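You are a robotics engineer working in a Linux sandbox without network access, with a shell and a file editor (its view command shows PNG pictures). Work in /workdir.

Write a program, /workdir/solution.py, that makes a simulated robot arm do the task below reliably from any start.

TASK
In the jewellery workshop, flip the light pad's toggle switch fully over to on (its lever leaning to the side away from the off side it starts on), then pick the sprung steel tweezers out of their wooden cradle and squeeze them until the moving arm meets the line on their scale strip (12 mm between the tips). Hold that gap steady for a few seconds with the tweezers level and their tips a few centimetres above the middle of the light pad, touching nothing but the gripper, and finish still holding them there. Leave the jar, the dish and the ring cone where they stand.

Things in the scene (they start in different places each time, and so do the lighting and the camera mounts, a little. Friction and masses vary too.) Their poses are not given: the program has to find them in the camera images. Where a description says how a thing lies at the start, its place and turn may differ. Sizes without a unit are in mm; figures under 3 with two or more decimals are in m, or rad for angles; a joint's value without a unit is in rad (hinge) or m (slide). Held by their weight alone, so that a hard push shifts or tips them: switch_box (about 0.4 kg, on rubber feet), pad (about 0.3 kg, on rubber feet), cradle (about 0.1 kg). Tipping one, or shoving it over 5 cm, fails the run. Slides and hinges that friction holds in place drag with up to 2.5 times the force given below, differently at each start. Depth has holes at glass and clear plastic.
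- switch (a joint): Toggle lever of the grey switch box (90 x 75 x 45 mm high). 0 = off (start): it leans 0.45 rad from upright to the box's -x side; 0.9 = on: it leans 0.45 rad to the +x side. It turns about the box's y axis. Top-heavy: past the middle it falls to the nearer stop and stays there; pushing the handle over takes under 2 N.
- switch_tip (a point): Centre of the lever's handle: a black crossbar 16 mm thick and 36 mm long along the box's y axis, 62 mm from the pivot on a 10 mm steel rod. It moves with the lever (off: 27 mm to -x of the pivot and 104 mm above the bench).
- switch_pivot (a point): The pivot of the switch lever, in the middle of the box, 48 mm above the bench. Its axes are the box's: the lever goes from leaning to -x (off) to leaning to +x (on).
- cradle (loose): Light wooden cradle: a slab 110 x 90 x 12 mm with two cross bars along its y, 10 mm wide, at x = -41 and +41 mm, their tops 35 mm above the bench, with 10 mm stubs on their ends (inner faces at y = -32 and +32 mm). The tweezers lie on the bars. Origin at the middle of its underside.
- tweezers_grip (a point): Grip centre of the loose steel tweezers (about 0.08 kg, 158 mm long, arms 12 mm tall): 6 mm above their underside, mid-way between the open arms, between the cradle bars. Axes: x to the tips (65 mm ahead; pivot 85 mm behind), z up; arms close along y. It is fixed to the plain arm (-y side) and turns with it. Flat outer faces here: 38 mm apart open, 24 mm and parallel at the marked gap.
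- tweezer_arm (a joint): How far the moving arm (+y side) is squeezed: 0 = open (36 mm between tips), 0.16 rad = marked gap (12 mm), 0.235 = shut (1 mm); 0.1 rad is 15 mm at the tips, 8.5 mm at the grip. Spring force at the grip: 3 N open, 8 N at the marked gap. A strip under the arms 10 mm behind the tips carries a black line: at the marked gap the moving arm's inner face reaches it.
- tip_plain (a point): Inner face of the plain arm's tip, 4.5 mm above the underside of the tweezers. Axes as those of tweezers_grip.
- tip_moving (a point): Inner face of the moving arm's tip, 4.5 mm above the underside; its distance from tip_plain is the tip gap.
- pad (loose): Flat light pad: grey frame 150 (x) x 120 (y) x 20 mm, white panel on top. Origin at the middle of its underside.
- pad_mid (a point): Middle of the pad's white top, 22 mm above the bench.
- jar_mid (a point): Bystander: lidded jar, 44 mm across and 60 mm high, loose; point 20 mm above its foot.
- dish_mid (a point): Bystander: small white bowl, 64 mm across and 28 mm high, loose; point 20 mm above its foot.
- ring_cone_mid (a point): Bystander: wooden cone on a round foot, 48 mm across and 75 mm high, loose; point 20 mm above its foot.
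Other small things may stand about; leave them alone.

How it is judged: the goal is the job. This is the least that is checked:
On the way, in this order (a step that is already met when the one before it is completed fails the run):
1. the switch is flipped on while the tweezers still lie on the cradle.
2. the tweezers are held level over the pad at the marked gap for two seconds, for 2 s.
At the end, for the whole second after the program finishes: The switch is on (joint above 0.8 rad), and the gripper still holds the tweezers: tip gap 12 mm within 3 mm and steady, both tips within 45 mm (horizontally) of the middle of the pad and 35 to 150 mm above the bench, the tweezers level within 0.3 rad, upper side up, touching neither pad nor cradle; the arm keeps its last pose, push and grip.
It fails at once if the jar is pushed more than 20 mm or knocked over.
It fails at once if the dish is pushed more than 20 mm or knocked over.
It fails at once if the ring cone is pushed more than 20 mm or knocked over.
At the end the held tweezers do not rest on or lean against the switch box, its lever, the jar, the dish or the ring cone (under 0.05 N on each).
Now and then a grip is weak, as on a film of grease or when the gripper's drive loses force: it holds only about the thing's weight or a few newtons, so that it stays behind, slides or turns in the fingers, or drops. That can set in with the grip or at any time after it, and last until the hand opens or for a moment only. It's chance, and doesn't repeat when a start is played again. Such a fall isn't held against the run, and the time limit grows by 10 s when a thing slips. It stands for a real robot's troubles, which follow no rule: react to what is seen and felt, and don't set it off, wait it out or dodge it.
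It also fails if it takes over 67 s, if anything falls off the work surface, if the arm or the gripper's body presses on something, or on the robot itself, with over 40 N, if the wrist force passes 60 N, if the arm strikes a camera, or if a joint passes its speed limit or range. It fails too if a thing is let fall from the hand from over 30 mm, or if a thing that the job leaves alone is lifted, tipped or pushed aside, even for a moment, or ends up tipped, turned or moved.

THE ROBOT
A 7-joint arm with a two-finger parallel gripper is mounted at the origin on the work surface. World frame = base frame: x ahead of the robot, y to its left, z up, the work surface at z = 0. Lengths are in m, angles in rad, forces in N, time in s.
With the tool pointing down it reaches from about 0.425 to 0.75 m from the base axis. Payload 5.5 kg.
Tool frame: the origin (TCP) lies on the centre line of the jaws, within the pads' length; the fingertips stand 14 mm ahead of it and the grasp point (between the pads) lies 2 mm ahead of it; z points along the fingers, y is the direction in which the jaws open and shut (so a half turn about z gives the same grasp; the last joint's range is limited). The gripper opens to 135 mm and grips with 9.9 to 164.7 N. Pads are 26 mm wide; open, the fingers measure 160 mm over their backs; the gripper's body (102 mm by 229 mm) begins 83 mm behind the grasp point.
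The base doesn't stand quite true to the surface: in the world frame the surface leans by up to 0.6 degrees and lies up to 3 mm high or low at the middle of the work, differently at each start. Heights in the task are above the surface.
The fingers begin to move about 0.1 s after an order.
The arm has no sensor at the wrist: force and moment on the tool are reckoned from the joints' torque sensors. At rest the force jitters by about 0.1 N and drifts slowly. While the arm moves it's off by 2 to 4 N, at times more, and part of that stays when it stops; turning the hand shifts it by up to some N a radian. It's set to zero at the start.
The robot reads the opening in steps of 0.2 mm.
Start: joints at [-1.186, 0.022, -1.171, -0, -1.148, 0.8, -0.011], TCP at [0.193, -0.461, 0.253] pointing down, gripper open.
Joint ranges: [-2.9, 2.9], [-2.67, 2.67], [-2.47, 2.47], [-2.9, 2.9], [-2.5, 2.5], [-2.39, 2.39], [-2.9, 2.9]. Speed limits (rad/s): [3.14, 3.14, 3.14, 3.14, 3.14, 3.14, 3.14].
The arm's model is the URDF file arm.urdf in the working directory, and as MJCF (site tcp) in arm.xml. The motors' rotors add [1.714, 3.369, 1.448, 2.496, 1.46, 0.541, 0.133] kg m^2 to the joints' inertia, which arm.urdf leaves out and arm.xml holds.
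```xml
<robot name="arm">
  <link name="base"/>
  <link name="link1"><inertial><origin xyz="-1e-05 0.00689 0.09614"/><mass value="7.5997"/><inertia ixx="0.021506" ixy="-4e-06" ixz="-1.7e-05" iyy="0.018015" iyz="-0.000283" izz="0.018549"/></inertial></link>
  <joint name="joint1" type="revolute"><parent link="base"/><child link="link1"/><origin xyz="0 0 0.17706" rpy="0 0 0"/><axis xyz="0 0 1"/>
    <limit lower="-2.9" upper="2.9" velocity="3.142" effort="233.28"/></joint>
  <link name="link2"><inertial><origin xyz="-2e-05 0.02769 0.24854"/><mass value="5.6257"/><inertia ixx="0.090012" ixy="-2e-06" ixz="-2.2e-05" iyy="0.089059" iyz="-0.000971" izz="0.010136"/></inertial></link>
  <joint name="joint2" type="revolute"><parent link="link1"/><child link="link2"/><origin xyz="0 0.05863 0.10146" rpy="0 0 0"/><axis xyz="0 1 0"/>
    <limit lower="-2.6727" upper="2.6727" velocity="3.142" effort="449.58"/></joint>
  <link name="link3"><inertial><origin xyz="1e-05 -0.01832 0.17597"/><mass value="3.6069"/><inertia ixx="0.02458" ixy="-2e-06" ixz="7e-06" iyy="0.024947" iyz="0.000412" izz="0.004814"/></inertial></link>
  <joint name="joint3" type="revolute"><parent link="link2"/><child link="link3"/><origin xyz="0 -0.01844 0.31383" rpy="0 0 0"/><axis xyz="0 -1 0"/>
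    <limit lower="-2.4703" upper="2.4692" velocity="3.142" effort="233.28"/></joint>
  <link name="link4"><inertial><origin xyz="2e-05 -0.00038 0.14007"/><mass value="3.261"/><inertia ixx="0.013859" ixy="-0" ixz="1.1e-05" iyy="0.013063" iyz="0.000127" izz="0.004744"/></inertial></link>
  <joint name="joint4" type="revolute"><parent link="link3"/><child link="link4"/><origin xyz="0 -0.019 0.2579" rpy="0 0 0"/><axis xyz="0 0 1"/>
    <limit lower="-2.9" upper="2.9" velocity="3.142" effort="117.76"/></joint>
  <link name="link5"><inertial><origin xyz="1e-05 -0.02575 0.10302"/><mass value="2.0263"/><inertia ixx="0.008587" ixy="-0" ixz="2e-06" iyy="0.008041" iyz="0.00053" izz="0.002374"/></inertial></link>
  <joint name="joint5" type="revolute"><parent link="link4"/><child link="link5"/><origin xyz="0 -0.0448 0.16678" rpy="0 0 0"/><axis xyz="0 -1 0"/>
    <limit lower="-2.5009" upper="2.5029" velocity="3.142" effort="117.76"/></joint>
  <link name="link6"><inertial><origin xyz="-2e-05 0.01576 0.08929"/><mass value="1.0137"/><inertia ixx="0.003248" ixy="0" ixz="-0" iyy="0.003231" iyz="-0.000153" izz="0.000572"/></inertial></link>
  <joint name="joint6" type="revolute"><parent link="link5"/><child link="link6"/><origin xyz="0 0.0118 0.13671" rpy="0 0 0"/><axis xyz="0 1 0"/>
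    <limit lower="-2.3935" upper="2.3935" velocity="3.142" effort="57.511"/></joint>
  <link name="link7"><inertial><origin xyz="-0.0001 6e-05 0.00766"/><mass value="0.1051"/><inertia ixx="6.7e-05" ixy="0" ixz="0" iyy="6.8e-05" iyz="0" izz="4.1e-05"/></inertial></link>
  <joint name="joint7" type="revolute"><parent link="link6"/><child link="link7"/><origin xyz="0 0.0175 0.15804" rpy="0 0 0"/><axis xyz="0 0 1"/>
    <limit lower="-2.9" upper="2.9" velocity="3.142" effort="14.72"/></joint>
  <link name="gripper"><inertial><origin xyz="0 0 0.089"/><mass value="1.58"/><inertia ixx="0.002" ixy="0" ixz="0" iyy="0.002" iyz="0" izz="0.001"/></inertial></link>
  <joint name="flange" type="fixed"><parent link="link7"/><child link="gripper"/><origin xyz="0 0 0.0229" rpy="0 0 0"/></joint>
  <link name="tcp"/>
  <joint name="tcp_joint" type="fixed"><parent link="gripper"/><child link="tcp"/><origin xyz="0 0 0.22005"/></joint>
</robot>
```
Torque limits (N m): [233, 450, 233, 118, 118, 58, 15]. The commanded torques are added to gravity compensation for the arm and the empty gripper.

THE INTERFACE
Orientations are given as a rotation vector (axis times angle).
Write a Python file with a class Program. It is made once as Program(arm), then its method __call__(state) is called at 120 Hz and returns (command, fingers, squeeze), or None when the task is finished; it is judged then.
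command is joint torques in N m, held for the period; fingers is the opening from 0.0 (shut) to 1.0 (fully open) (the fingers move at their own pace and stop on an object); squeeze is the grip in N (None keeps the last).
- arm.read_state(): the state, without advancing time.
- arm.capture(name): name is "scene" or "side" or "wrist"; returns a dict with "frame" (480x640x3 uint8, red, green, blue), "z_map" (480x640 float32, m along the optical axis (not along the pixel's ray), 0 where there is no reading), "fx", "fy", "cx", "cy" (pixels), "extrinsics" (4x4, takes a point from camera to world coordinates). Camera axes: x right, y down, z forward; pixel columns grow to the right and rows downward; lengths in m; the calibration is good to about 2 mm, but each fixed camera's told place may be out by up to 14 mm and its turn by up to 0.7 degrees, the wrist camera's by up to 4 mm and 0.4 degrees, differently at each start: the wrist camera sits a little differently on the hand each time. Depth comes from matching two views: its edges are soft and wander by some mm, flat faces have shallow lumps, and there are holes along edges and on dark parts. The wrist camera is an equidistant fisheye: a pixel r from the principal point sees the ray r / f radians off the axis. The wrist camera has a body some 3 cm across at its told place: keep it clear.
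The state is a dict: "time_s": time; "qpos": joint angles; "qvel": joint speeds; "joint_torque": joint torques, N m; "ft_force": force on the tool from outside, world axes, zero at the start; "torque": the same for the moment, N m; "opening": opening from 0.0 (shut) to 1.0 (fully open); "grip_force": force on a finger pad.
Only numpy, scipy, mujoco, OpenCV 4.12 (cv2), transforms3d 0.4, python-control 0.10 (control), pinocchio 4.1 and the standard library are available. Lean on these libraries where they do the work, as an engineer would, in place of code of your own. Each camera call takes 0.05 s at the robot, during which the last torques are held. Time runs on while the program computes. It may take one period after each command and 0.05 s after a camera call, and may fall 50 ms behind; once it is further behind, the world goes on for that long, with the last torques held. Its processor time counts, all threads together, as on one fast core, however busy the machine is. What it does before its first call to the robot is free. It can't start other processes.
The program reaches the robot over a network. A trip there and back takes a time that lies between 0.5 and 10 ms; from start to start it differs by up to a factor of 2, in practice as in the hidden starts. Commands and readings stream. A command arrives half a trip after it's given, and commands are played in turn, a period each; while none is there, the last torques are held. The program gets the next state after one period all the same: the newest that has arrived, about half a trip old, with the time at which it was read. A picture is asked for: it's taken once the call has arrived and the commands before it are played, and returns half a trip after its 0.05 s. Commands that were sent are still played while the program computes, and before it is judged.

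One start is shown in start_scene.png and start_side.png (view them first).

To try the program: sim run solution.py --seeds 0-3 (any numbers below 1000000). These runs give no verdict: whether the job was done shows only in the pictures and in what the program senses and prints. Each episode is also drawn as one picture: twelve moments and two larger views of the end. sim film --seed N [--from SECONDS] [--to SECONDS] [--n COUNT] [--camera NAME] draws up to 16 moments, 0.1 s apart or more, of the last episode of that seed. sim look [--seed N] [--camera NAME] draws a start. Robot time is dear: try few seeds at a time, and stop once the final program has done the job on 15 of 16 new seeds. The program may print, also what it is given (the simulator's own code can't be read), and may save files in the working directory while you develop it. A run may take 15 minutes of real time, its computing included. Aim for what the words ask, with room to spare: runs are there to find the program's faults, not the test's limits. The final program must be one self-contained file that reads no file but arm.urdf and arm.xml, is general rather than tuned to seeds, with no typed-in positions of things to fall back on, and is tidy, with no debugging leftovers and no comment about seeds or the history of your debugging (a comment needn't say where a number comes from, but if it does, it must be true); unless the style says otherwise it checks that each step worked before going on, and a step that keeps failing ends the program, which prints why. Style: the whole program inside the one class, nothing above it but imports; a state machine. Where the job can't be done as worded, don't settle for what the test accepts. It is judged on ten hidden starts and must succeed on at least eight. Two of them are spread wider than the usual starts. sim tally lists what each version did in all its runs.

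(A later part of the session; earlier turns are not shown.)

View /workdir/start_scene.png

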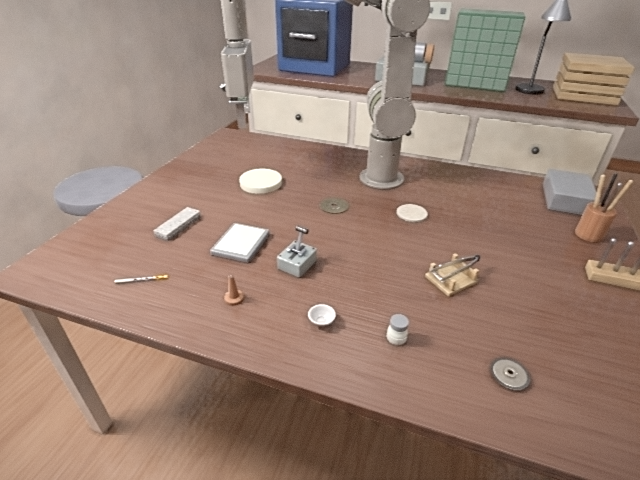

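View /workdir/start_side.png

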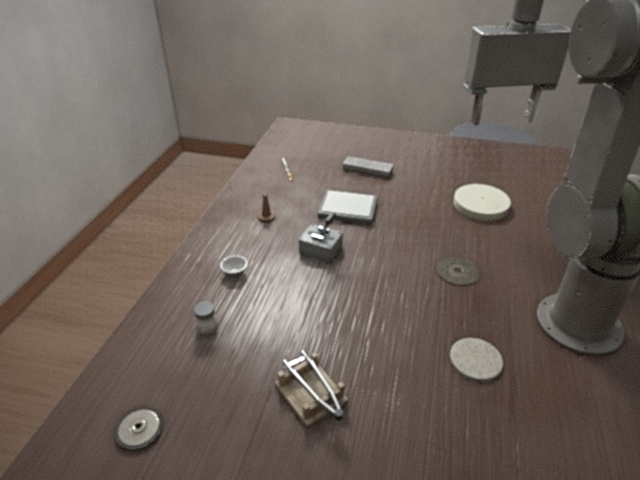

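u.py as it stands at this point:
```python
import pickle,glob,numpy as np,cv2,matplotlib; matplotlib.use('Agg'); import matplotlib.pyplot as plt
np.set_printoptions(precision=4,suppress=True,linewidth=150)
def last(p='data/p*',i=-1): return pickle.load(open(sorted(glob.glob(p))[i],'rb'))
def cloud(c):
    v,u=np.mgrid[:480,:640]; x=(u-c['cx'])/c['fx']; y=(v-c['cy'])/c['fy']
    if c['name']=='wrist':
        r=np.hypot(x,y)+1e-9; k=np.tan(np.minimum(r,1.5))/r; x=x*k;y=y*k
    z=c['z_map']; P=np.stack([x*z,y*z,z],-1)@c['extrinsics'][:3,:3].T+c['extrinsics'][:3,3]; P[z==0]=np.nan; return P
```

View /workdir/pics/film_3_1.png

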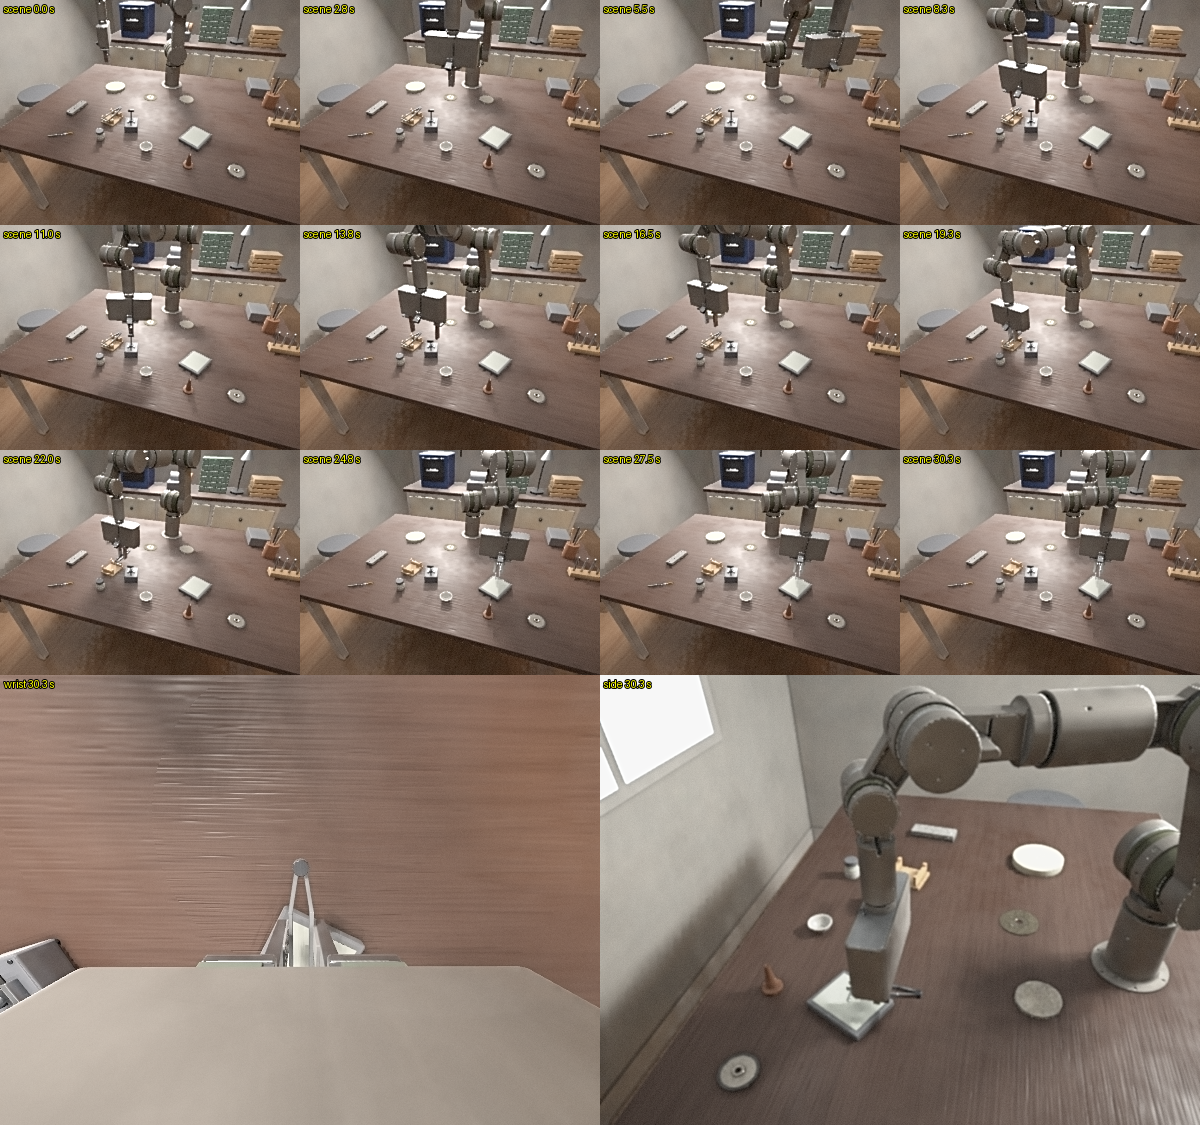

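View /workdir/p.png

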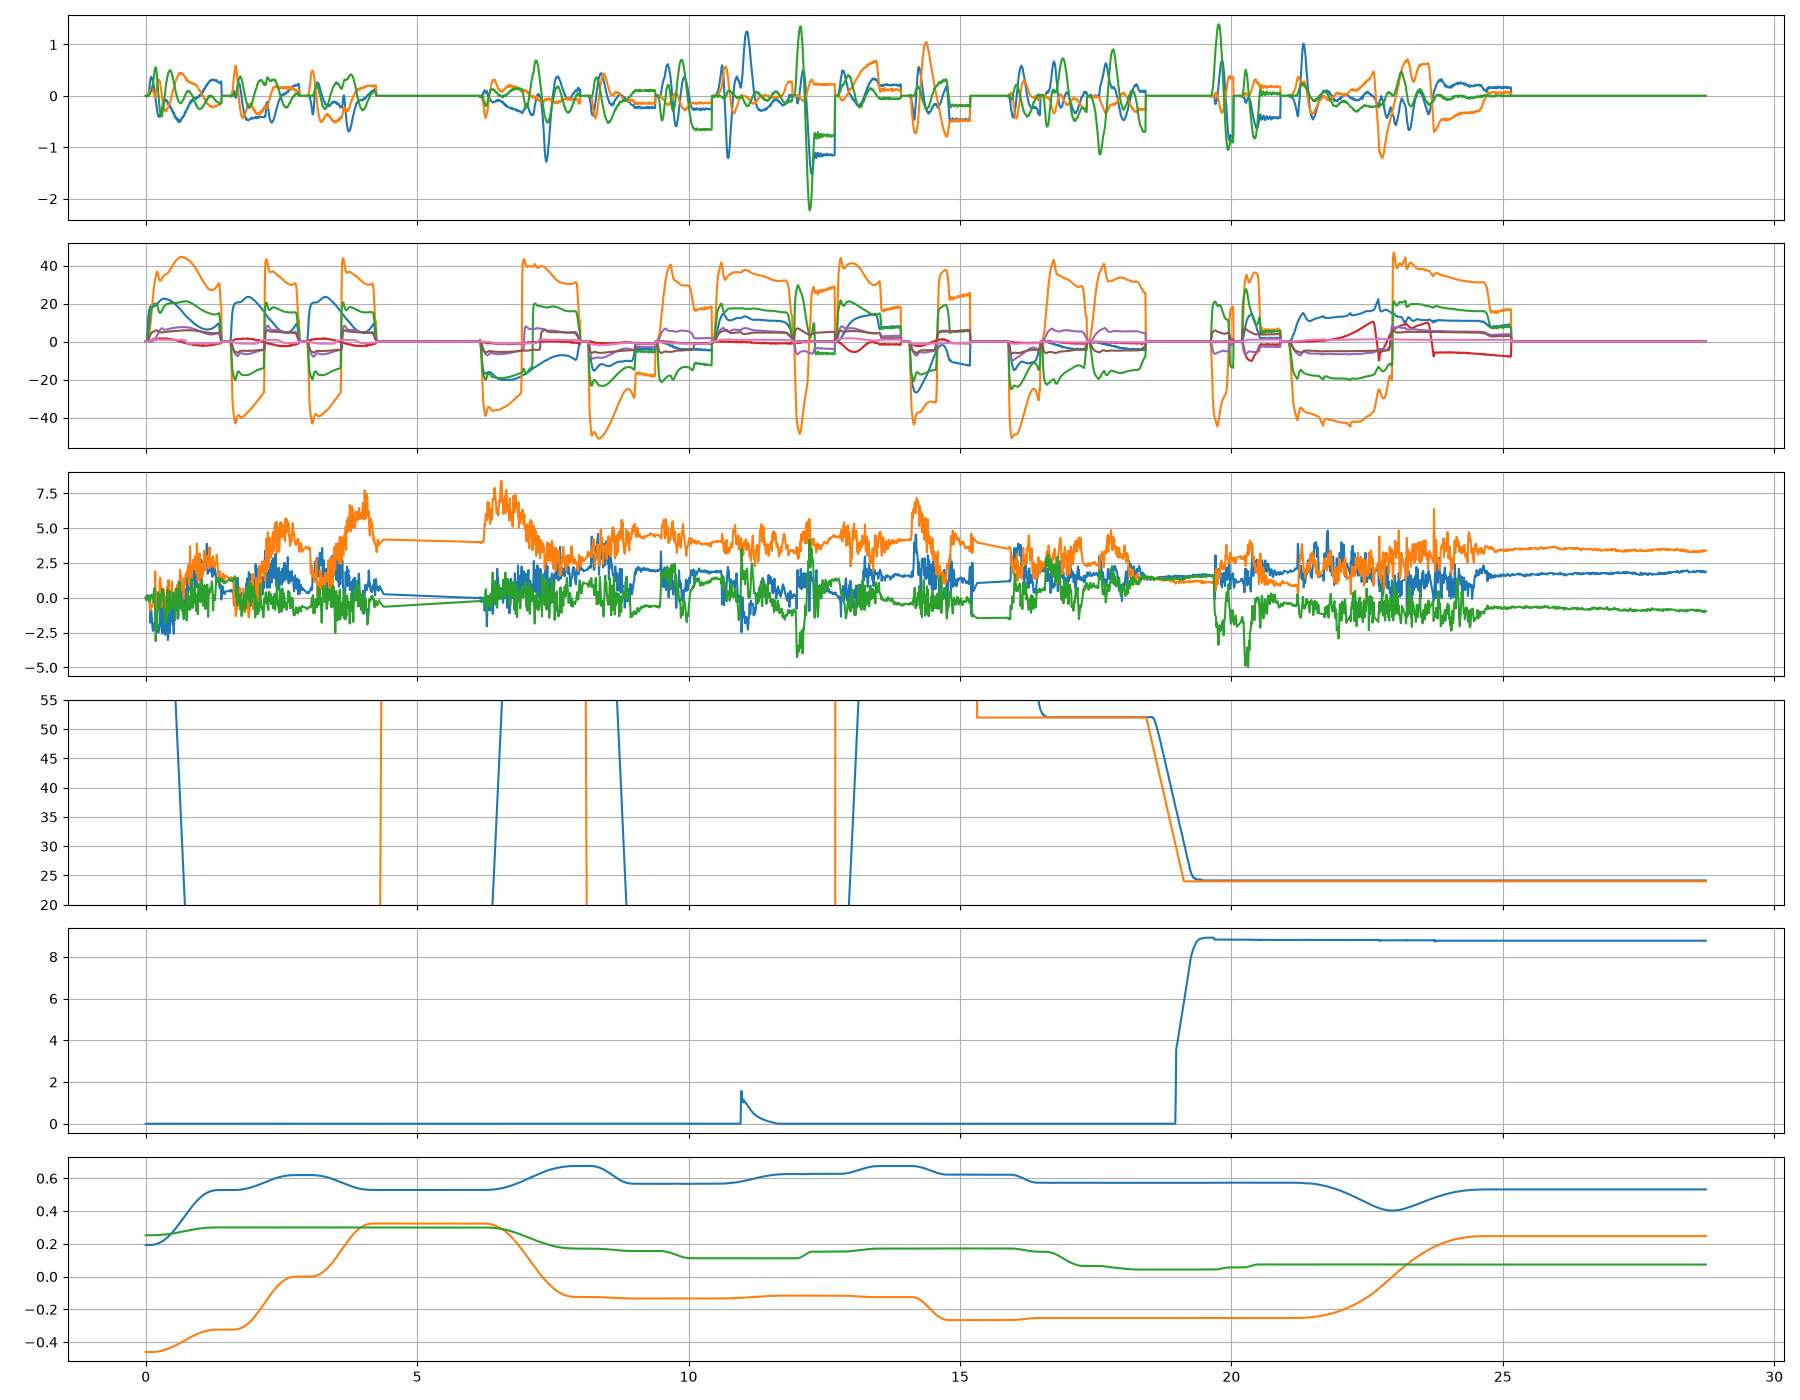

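```bash
cd /workdir; sim run dev.py --seeds 2-7
```

```text
seed 2: ran (28.01 s, 2.37 s of it while the program computed)
  peaks (forces smoothed over 0.04 s; joint_speed as a share of its limit): {'wrist_N': 4.04, 'joint_speed': 0.47}
  printed:
    [  4.4 s] rough [ 0.57   0.097  0.037 -0.262  0.007  0.   ]
    [ 13.5 s] switch is on: handle 27 mm past the pivot
    [ 15.0 s] rough [ 0.577  0.095  0.037 -0.262 -0.004  0.   ]
    [ 15.0 s] fit [ 0.5771  0.0952  0.0392 -0.2569 -0.0079 -0.0056] grasp [-0.018  -0.      0.0021]
    [ 20.7 s] seat [ 0.0157 -0.0003 -0.0146] legs 1
    [ 26.6 s] done: opening 24.1 mm at 8.9 N, tips 0 mm off the pad's middle and 72 mm above the bench, tilt 0.00 rad
    1799214247698 fric [11.5 32.  16.   7.9  5.3  4.7  0.9] cam [-0.0926 -0.0045  0.1806] pad [ 0.61  -0.292] sw [0.49708691 0.2805571 ]
seed 3: ran (31.59 s, 2.34 s of it while the program computed)
  peaks (forces smoothed over 0.04 s; joint_speed as a share of its limit): {'wrist_N': 4.17, 'joint_speed': 0.3}
  printed:
    [  4.4 s] rough [ 0.538 -0.251  0.036 -0.    -0.02   0.   ]
    [ 13.5 s] switch is on: handle 24 mm past the pivot
    [ 14.8 s] rough [ 0.54  -0.251  0.037 -0.    -0.004  0.   ]
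    [ 14.8 s] fit [ 0.5426 -0.2502  0.0389  0.0145 -0.0138  0.0144] grasp [-0.018   0.      0.0022]
    [ 21.1 s] seat [ 0.0164 -0.0013 -0.0112] legs 1
    [ 30.1 s] done: opening 24.1 mm at 8.6 N, tips 1 mm off the pad's middle and 71 mm above the bench, tilt 0.00 rad
    1799214247619 fric [11.3 32.2 15.7  8.   5.4  4.7  0.9] cam [-0.089  -0.004   0.1806] pad [0.458 0.36 ] sw [ 0.50172216 -0.08973992]
seed 4: ran (28.69 s, 2.38 s of it while the program computed)
  peaks (forces smoothed over 0.04 s; joint_speed as a share of its limit): {'wrist_N': 3.97, 'joint_speed': 0.49}
  printed:
    [  4.4 s] rough [ 0.65  -0.005  0.036 -0.087  0.008  0.   ]
    [ 14.2 s] switch is on: handle 27 mm past the pivot
    [ 15.3 s] rough [ 0.654 -0.006  0.037 -0.087 -0.001  0.   ]
    [ 15.3 s] fit [ 0.6558 -0.0064  0.0392 -0.1301  0.0124  0.0179] grasp [-0.018   0.      0.0018]
    [ 21.0 s] seat [ 0.0162  0.     -0.0168] legs 1
    [ 27.3 s] done: opening 24.1 mm at 8.7 N, tips 0 mm off the pad's middle and 72 mm above the bench, tilt 0.00 rad
    1799214247712 fric [11.5 33.2 15.6  8.   5.4  4.6  0.9] cam [-0.0884 -0.0037  0.1806] pad [ 0.566 -0.352] sw [0.63956749 0.21710053]
seed 5: ran (28.05 s, 2.46 s of it while the program computed)
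  peaks (forces smoothed over 0.04 s; joint_speed as a share of its limit): {'wrist_N': 3.09, 'joint_speed': 0.31}
  printed:
    [  4.4 s] rough [ 0.5    0.2    0.034 -0.262 -0.015  0.   ]
    [ 14.3 s] switch is on: handle 27 mm past the pivot
    [ 16.1 s] rough [ 0.501  0.199  0.036 -0.262 -0.021  0.   ]
    [ 16.1 s] fit [ 0.5045  0.1983  0.0376 -0.2589 -0.0028  0.0238] grasp [-0.018   0.      0.0021]
    [ 21.7 s] seat [ 0.0167  0.     -0.0083] legs 1
    [ 26.6 s] done: opening 24.1 mm at 9.0 N, tips 0 mm off the pad's middle and 72 mm above the bench, tilt 0.00 rad
    1799214247703 fric [11.3 30.6 15.7  8.   5.3  4.7  0.9] cam [-0.0869 -0.0048  0.1806] pad [0.462 0.064] sw [ 0.42204553 -0.20790568]
seed 6: ran (29.64 s, 2.32 s of it while the program computed)
  peaks (forces smoothed over 0.04 s; joint_speed as a share of its limit): {'wrist_N': 3.23, 'joint_speed': 0.42}
  printed:
    [  4.4 s] rough [0.509 0.24  0.041 0.087 0.006 0.   ]
    [ 14.8 s] switch is on: handle 26 mm past the pivot
    [ 16.8 s] rough [ 0.51   0.238  0.043  0.087 -0.008  0.   ]
    [ 16.8 s] fit [0.5128 0.2386 0.0447 0.0564 0.0054 0.0117] grasp [-0.018   0.      0.0019]
    [ 22.7 s] seat [ 0.0159 -0.0005  0.0046] legs 1
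    [ 28.3 s] done: opening 24.1 mm at 8.9 N, tips 0 mm off the pad's middle and 72 mm above the bench, tilt 0.00 rad
    1799214279103 fric [11.5 32.  16.1  8.   5.4  4.7  0.9] cam [-0.0897 -0.0051  0.1806] pad [ 0.694 -0.044] sw [ 0.45034707 -0.23006077]
seed 7: ran (29.38 s, 2.35 s of it while the program computed)
  peaks (forces smoothed over 0.04 s; joint_speed as a share of its limit): {'wrist_N': 3.17, 'joint_speed': 0.33}
  printed:
    [  4.4 s] rough [ 0.604 -0.06   0.037  0.087 -0.011  0.   ]
    [ 14.8 s] switch is on: handle 25 mm past the pivot
    [ 16.1 s] rough [ 0.597 -0.061  0.038  0.087 -0.008  0.   ]
    [ 16.1 s] fit [ 0.6032 -0.0607  0.0404  0.0494 -0.0137  0.0043] grasp [-0.018   0.      0.0022]
    [ 21.6 s] seat [ 0.0155  0.0001 -0.0168] legs 1
    [ 28.0 s] done: opening 24.1 mm at 8.9 N, tips 0 mm off the pad's middle and 71 mm above the bench, tilt 0.00 rad
    1799214280516 fric [11.5 32.5 16.2  8.   5.3  4.8  0.9] cam [-0.09   -0.0028  0.1806] pad [0.586 0.38 ] sw [ 0.65413147 -0.29071826]
seed 2 drawn, picture: /workdir/pics/film_9_2.png
seed 3 drawn, picture: /workdir/pics/film_9_3.png
seed 4 drawn, picture: /workdir/pics/film_9_4.png
seed 5 drawn, picture: /workdir/pics/film_9_5.png
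seed 6 drawn, picture: /workdir/pics/film_9_6.png
seed 7 drawn, picture: /workdir/pics/film_9_7.png
6 run
```

```bash
cd /workdir; cat > gap.py <<'E'

_B2=Program
class Program(_B2):
    def view_switch(s):
        yield
        return s.view_tweezers
    def grasp(s):
        g=s.grasp_pose.copy(); g[3]=s.reachable_yaw(g,g[3]+np.pi); print(g, s.grasp_pose)
        s.width=.052; a=g.copy(); a[2]=.15
        yield from s.move([a],.3); yield from s.move([g],.1); yield from s.photograph()
        yield from s.ramp_fingers(.024)
        g[2]+=.03; yield from s.move([g],.1); yield from s.photograph(); s.report(s.describe_grip())
E
cat solution.py hook.py gap.py > devgap.py; sim run devgap.py --seeds 3; python - <<'E'
from u import *
from scipy.spatial.transform import Rotation as R
caps,log,x=last('data/r*')
f,a=plt.subplots(2,2,figsize=(18,14))
for i,c in enumerate(caps[-2:]):
  h=c['hand']; Rh=R.from_euler('ZYX',h[3:]).as_matrix(); E=c['extrinsics']
  X,Y=np.meshgrid(np.arange(-.095,-.045,.0001),np.arange(-.028,.028,.0001)); W=np.stack([X,Y,0*X-.002+.002],-1)
  C=((W-x['cam'])@Rh.T)@E[:3,:3]; r=np.hypot(C[...,0],C[...,1]); kk=np.arctan2(r,C[...,2])/r*c['fx']
  im=cv2.remap(c['frame'],(C[...,0]*kk+c['cx']).astype('f'),(C[...,1]*kk+c['cy']).astype('f'),cv2.INTER_CUBIC)
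  a[i,0].imshow(im,origin='lower',extent=[-95,-45,-28,28]); a[i,0].minorticks_on()
  a[i,1].plot(Y[:,0]*1000,im[:,135:165].mean(1)); a[i,1].grid(which='both');a[i,1].minorticks_on()
plt.tight_layout();plt.savefig('p.png')
E
```

View /workdir/p.png

```text
seed 3: ran (18.23 s, 2.25 s of it while the program computed)
  peaks (forces smoothed over 0.04 s; joint_speed as a share of its limit): {'wrist_N': 2.21, 'joint_speed': 0.57}
  printed:
    [  4.4 s] rough [ 0.538 -0.251  0.036 -0.    -0.02   0.   ]
    [  8.5 s] rough [ 0.541 -0.25   0.037 -0.    -0.009  0.   ]
    [  8.5 s] fit [ 0.5419 -0.2501  0.039   0.0206 -0.0141 -0.0014] grasp [-0.018  -0.      0.0023]
    [ 0.52388027 -0.25050984  0.04095238 -3.12100123  0.          0.        ] [ 0.52388027 -0.25050984  0.04095238  0.02059142  0.          0.        ]
    [ 16.9 s] opening 24.1 mm at 9.3 N
    1799214325906 fric [11.7 31.8 15.8  8.   5.4  4.7  0.9] cam [-0.089  -0.004   0.1806] pad [0.458 0.36 ] sw [ 0.502 -0.092]
seed 3 drawn, picture: /workdir/pics/film_10_3.png
1 run
```

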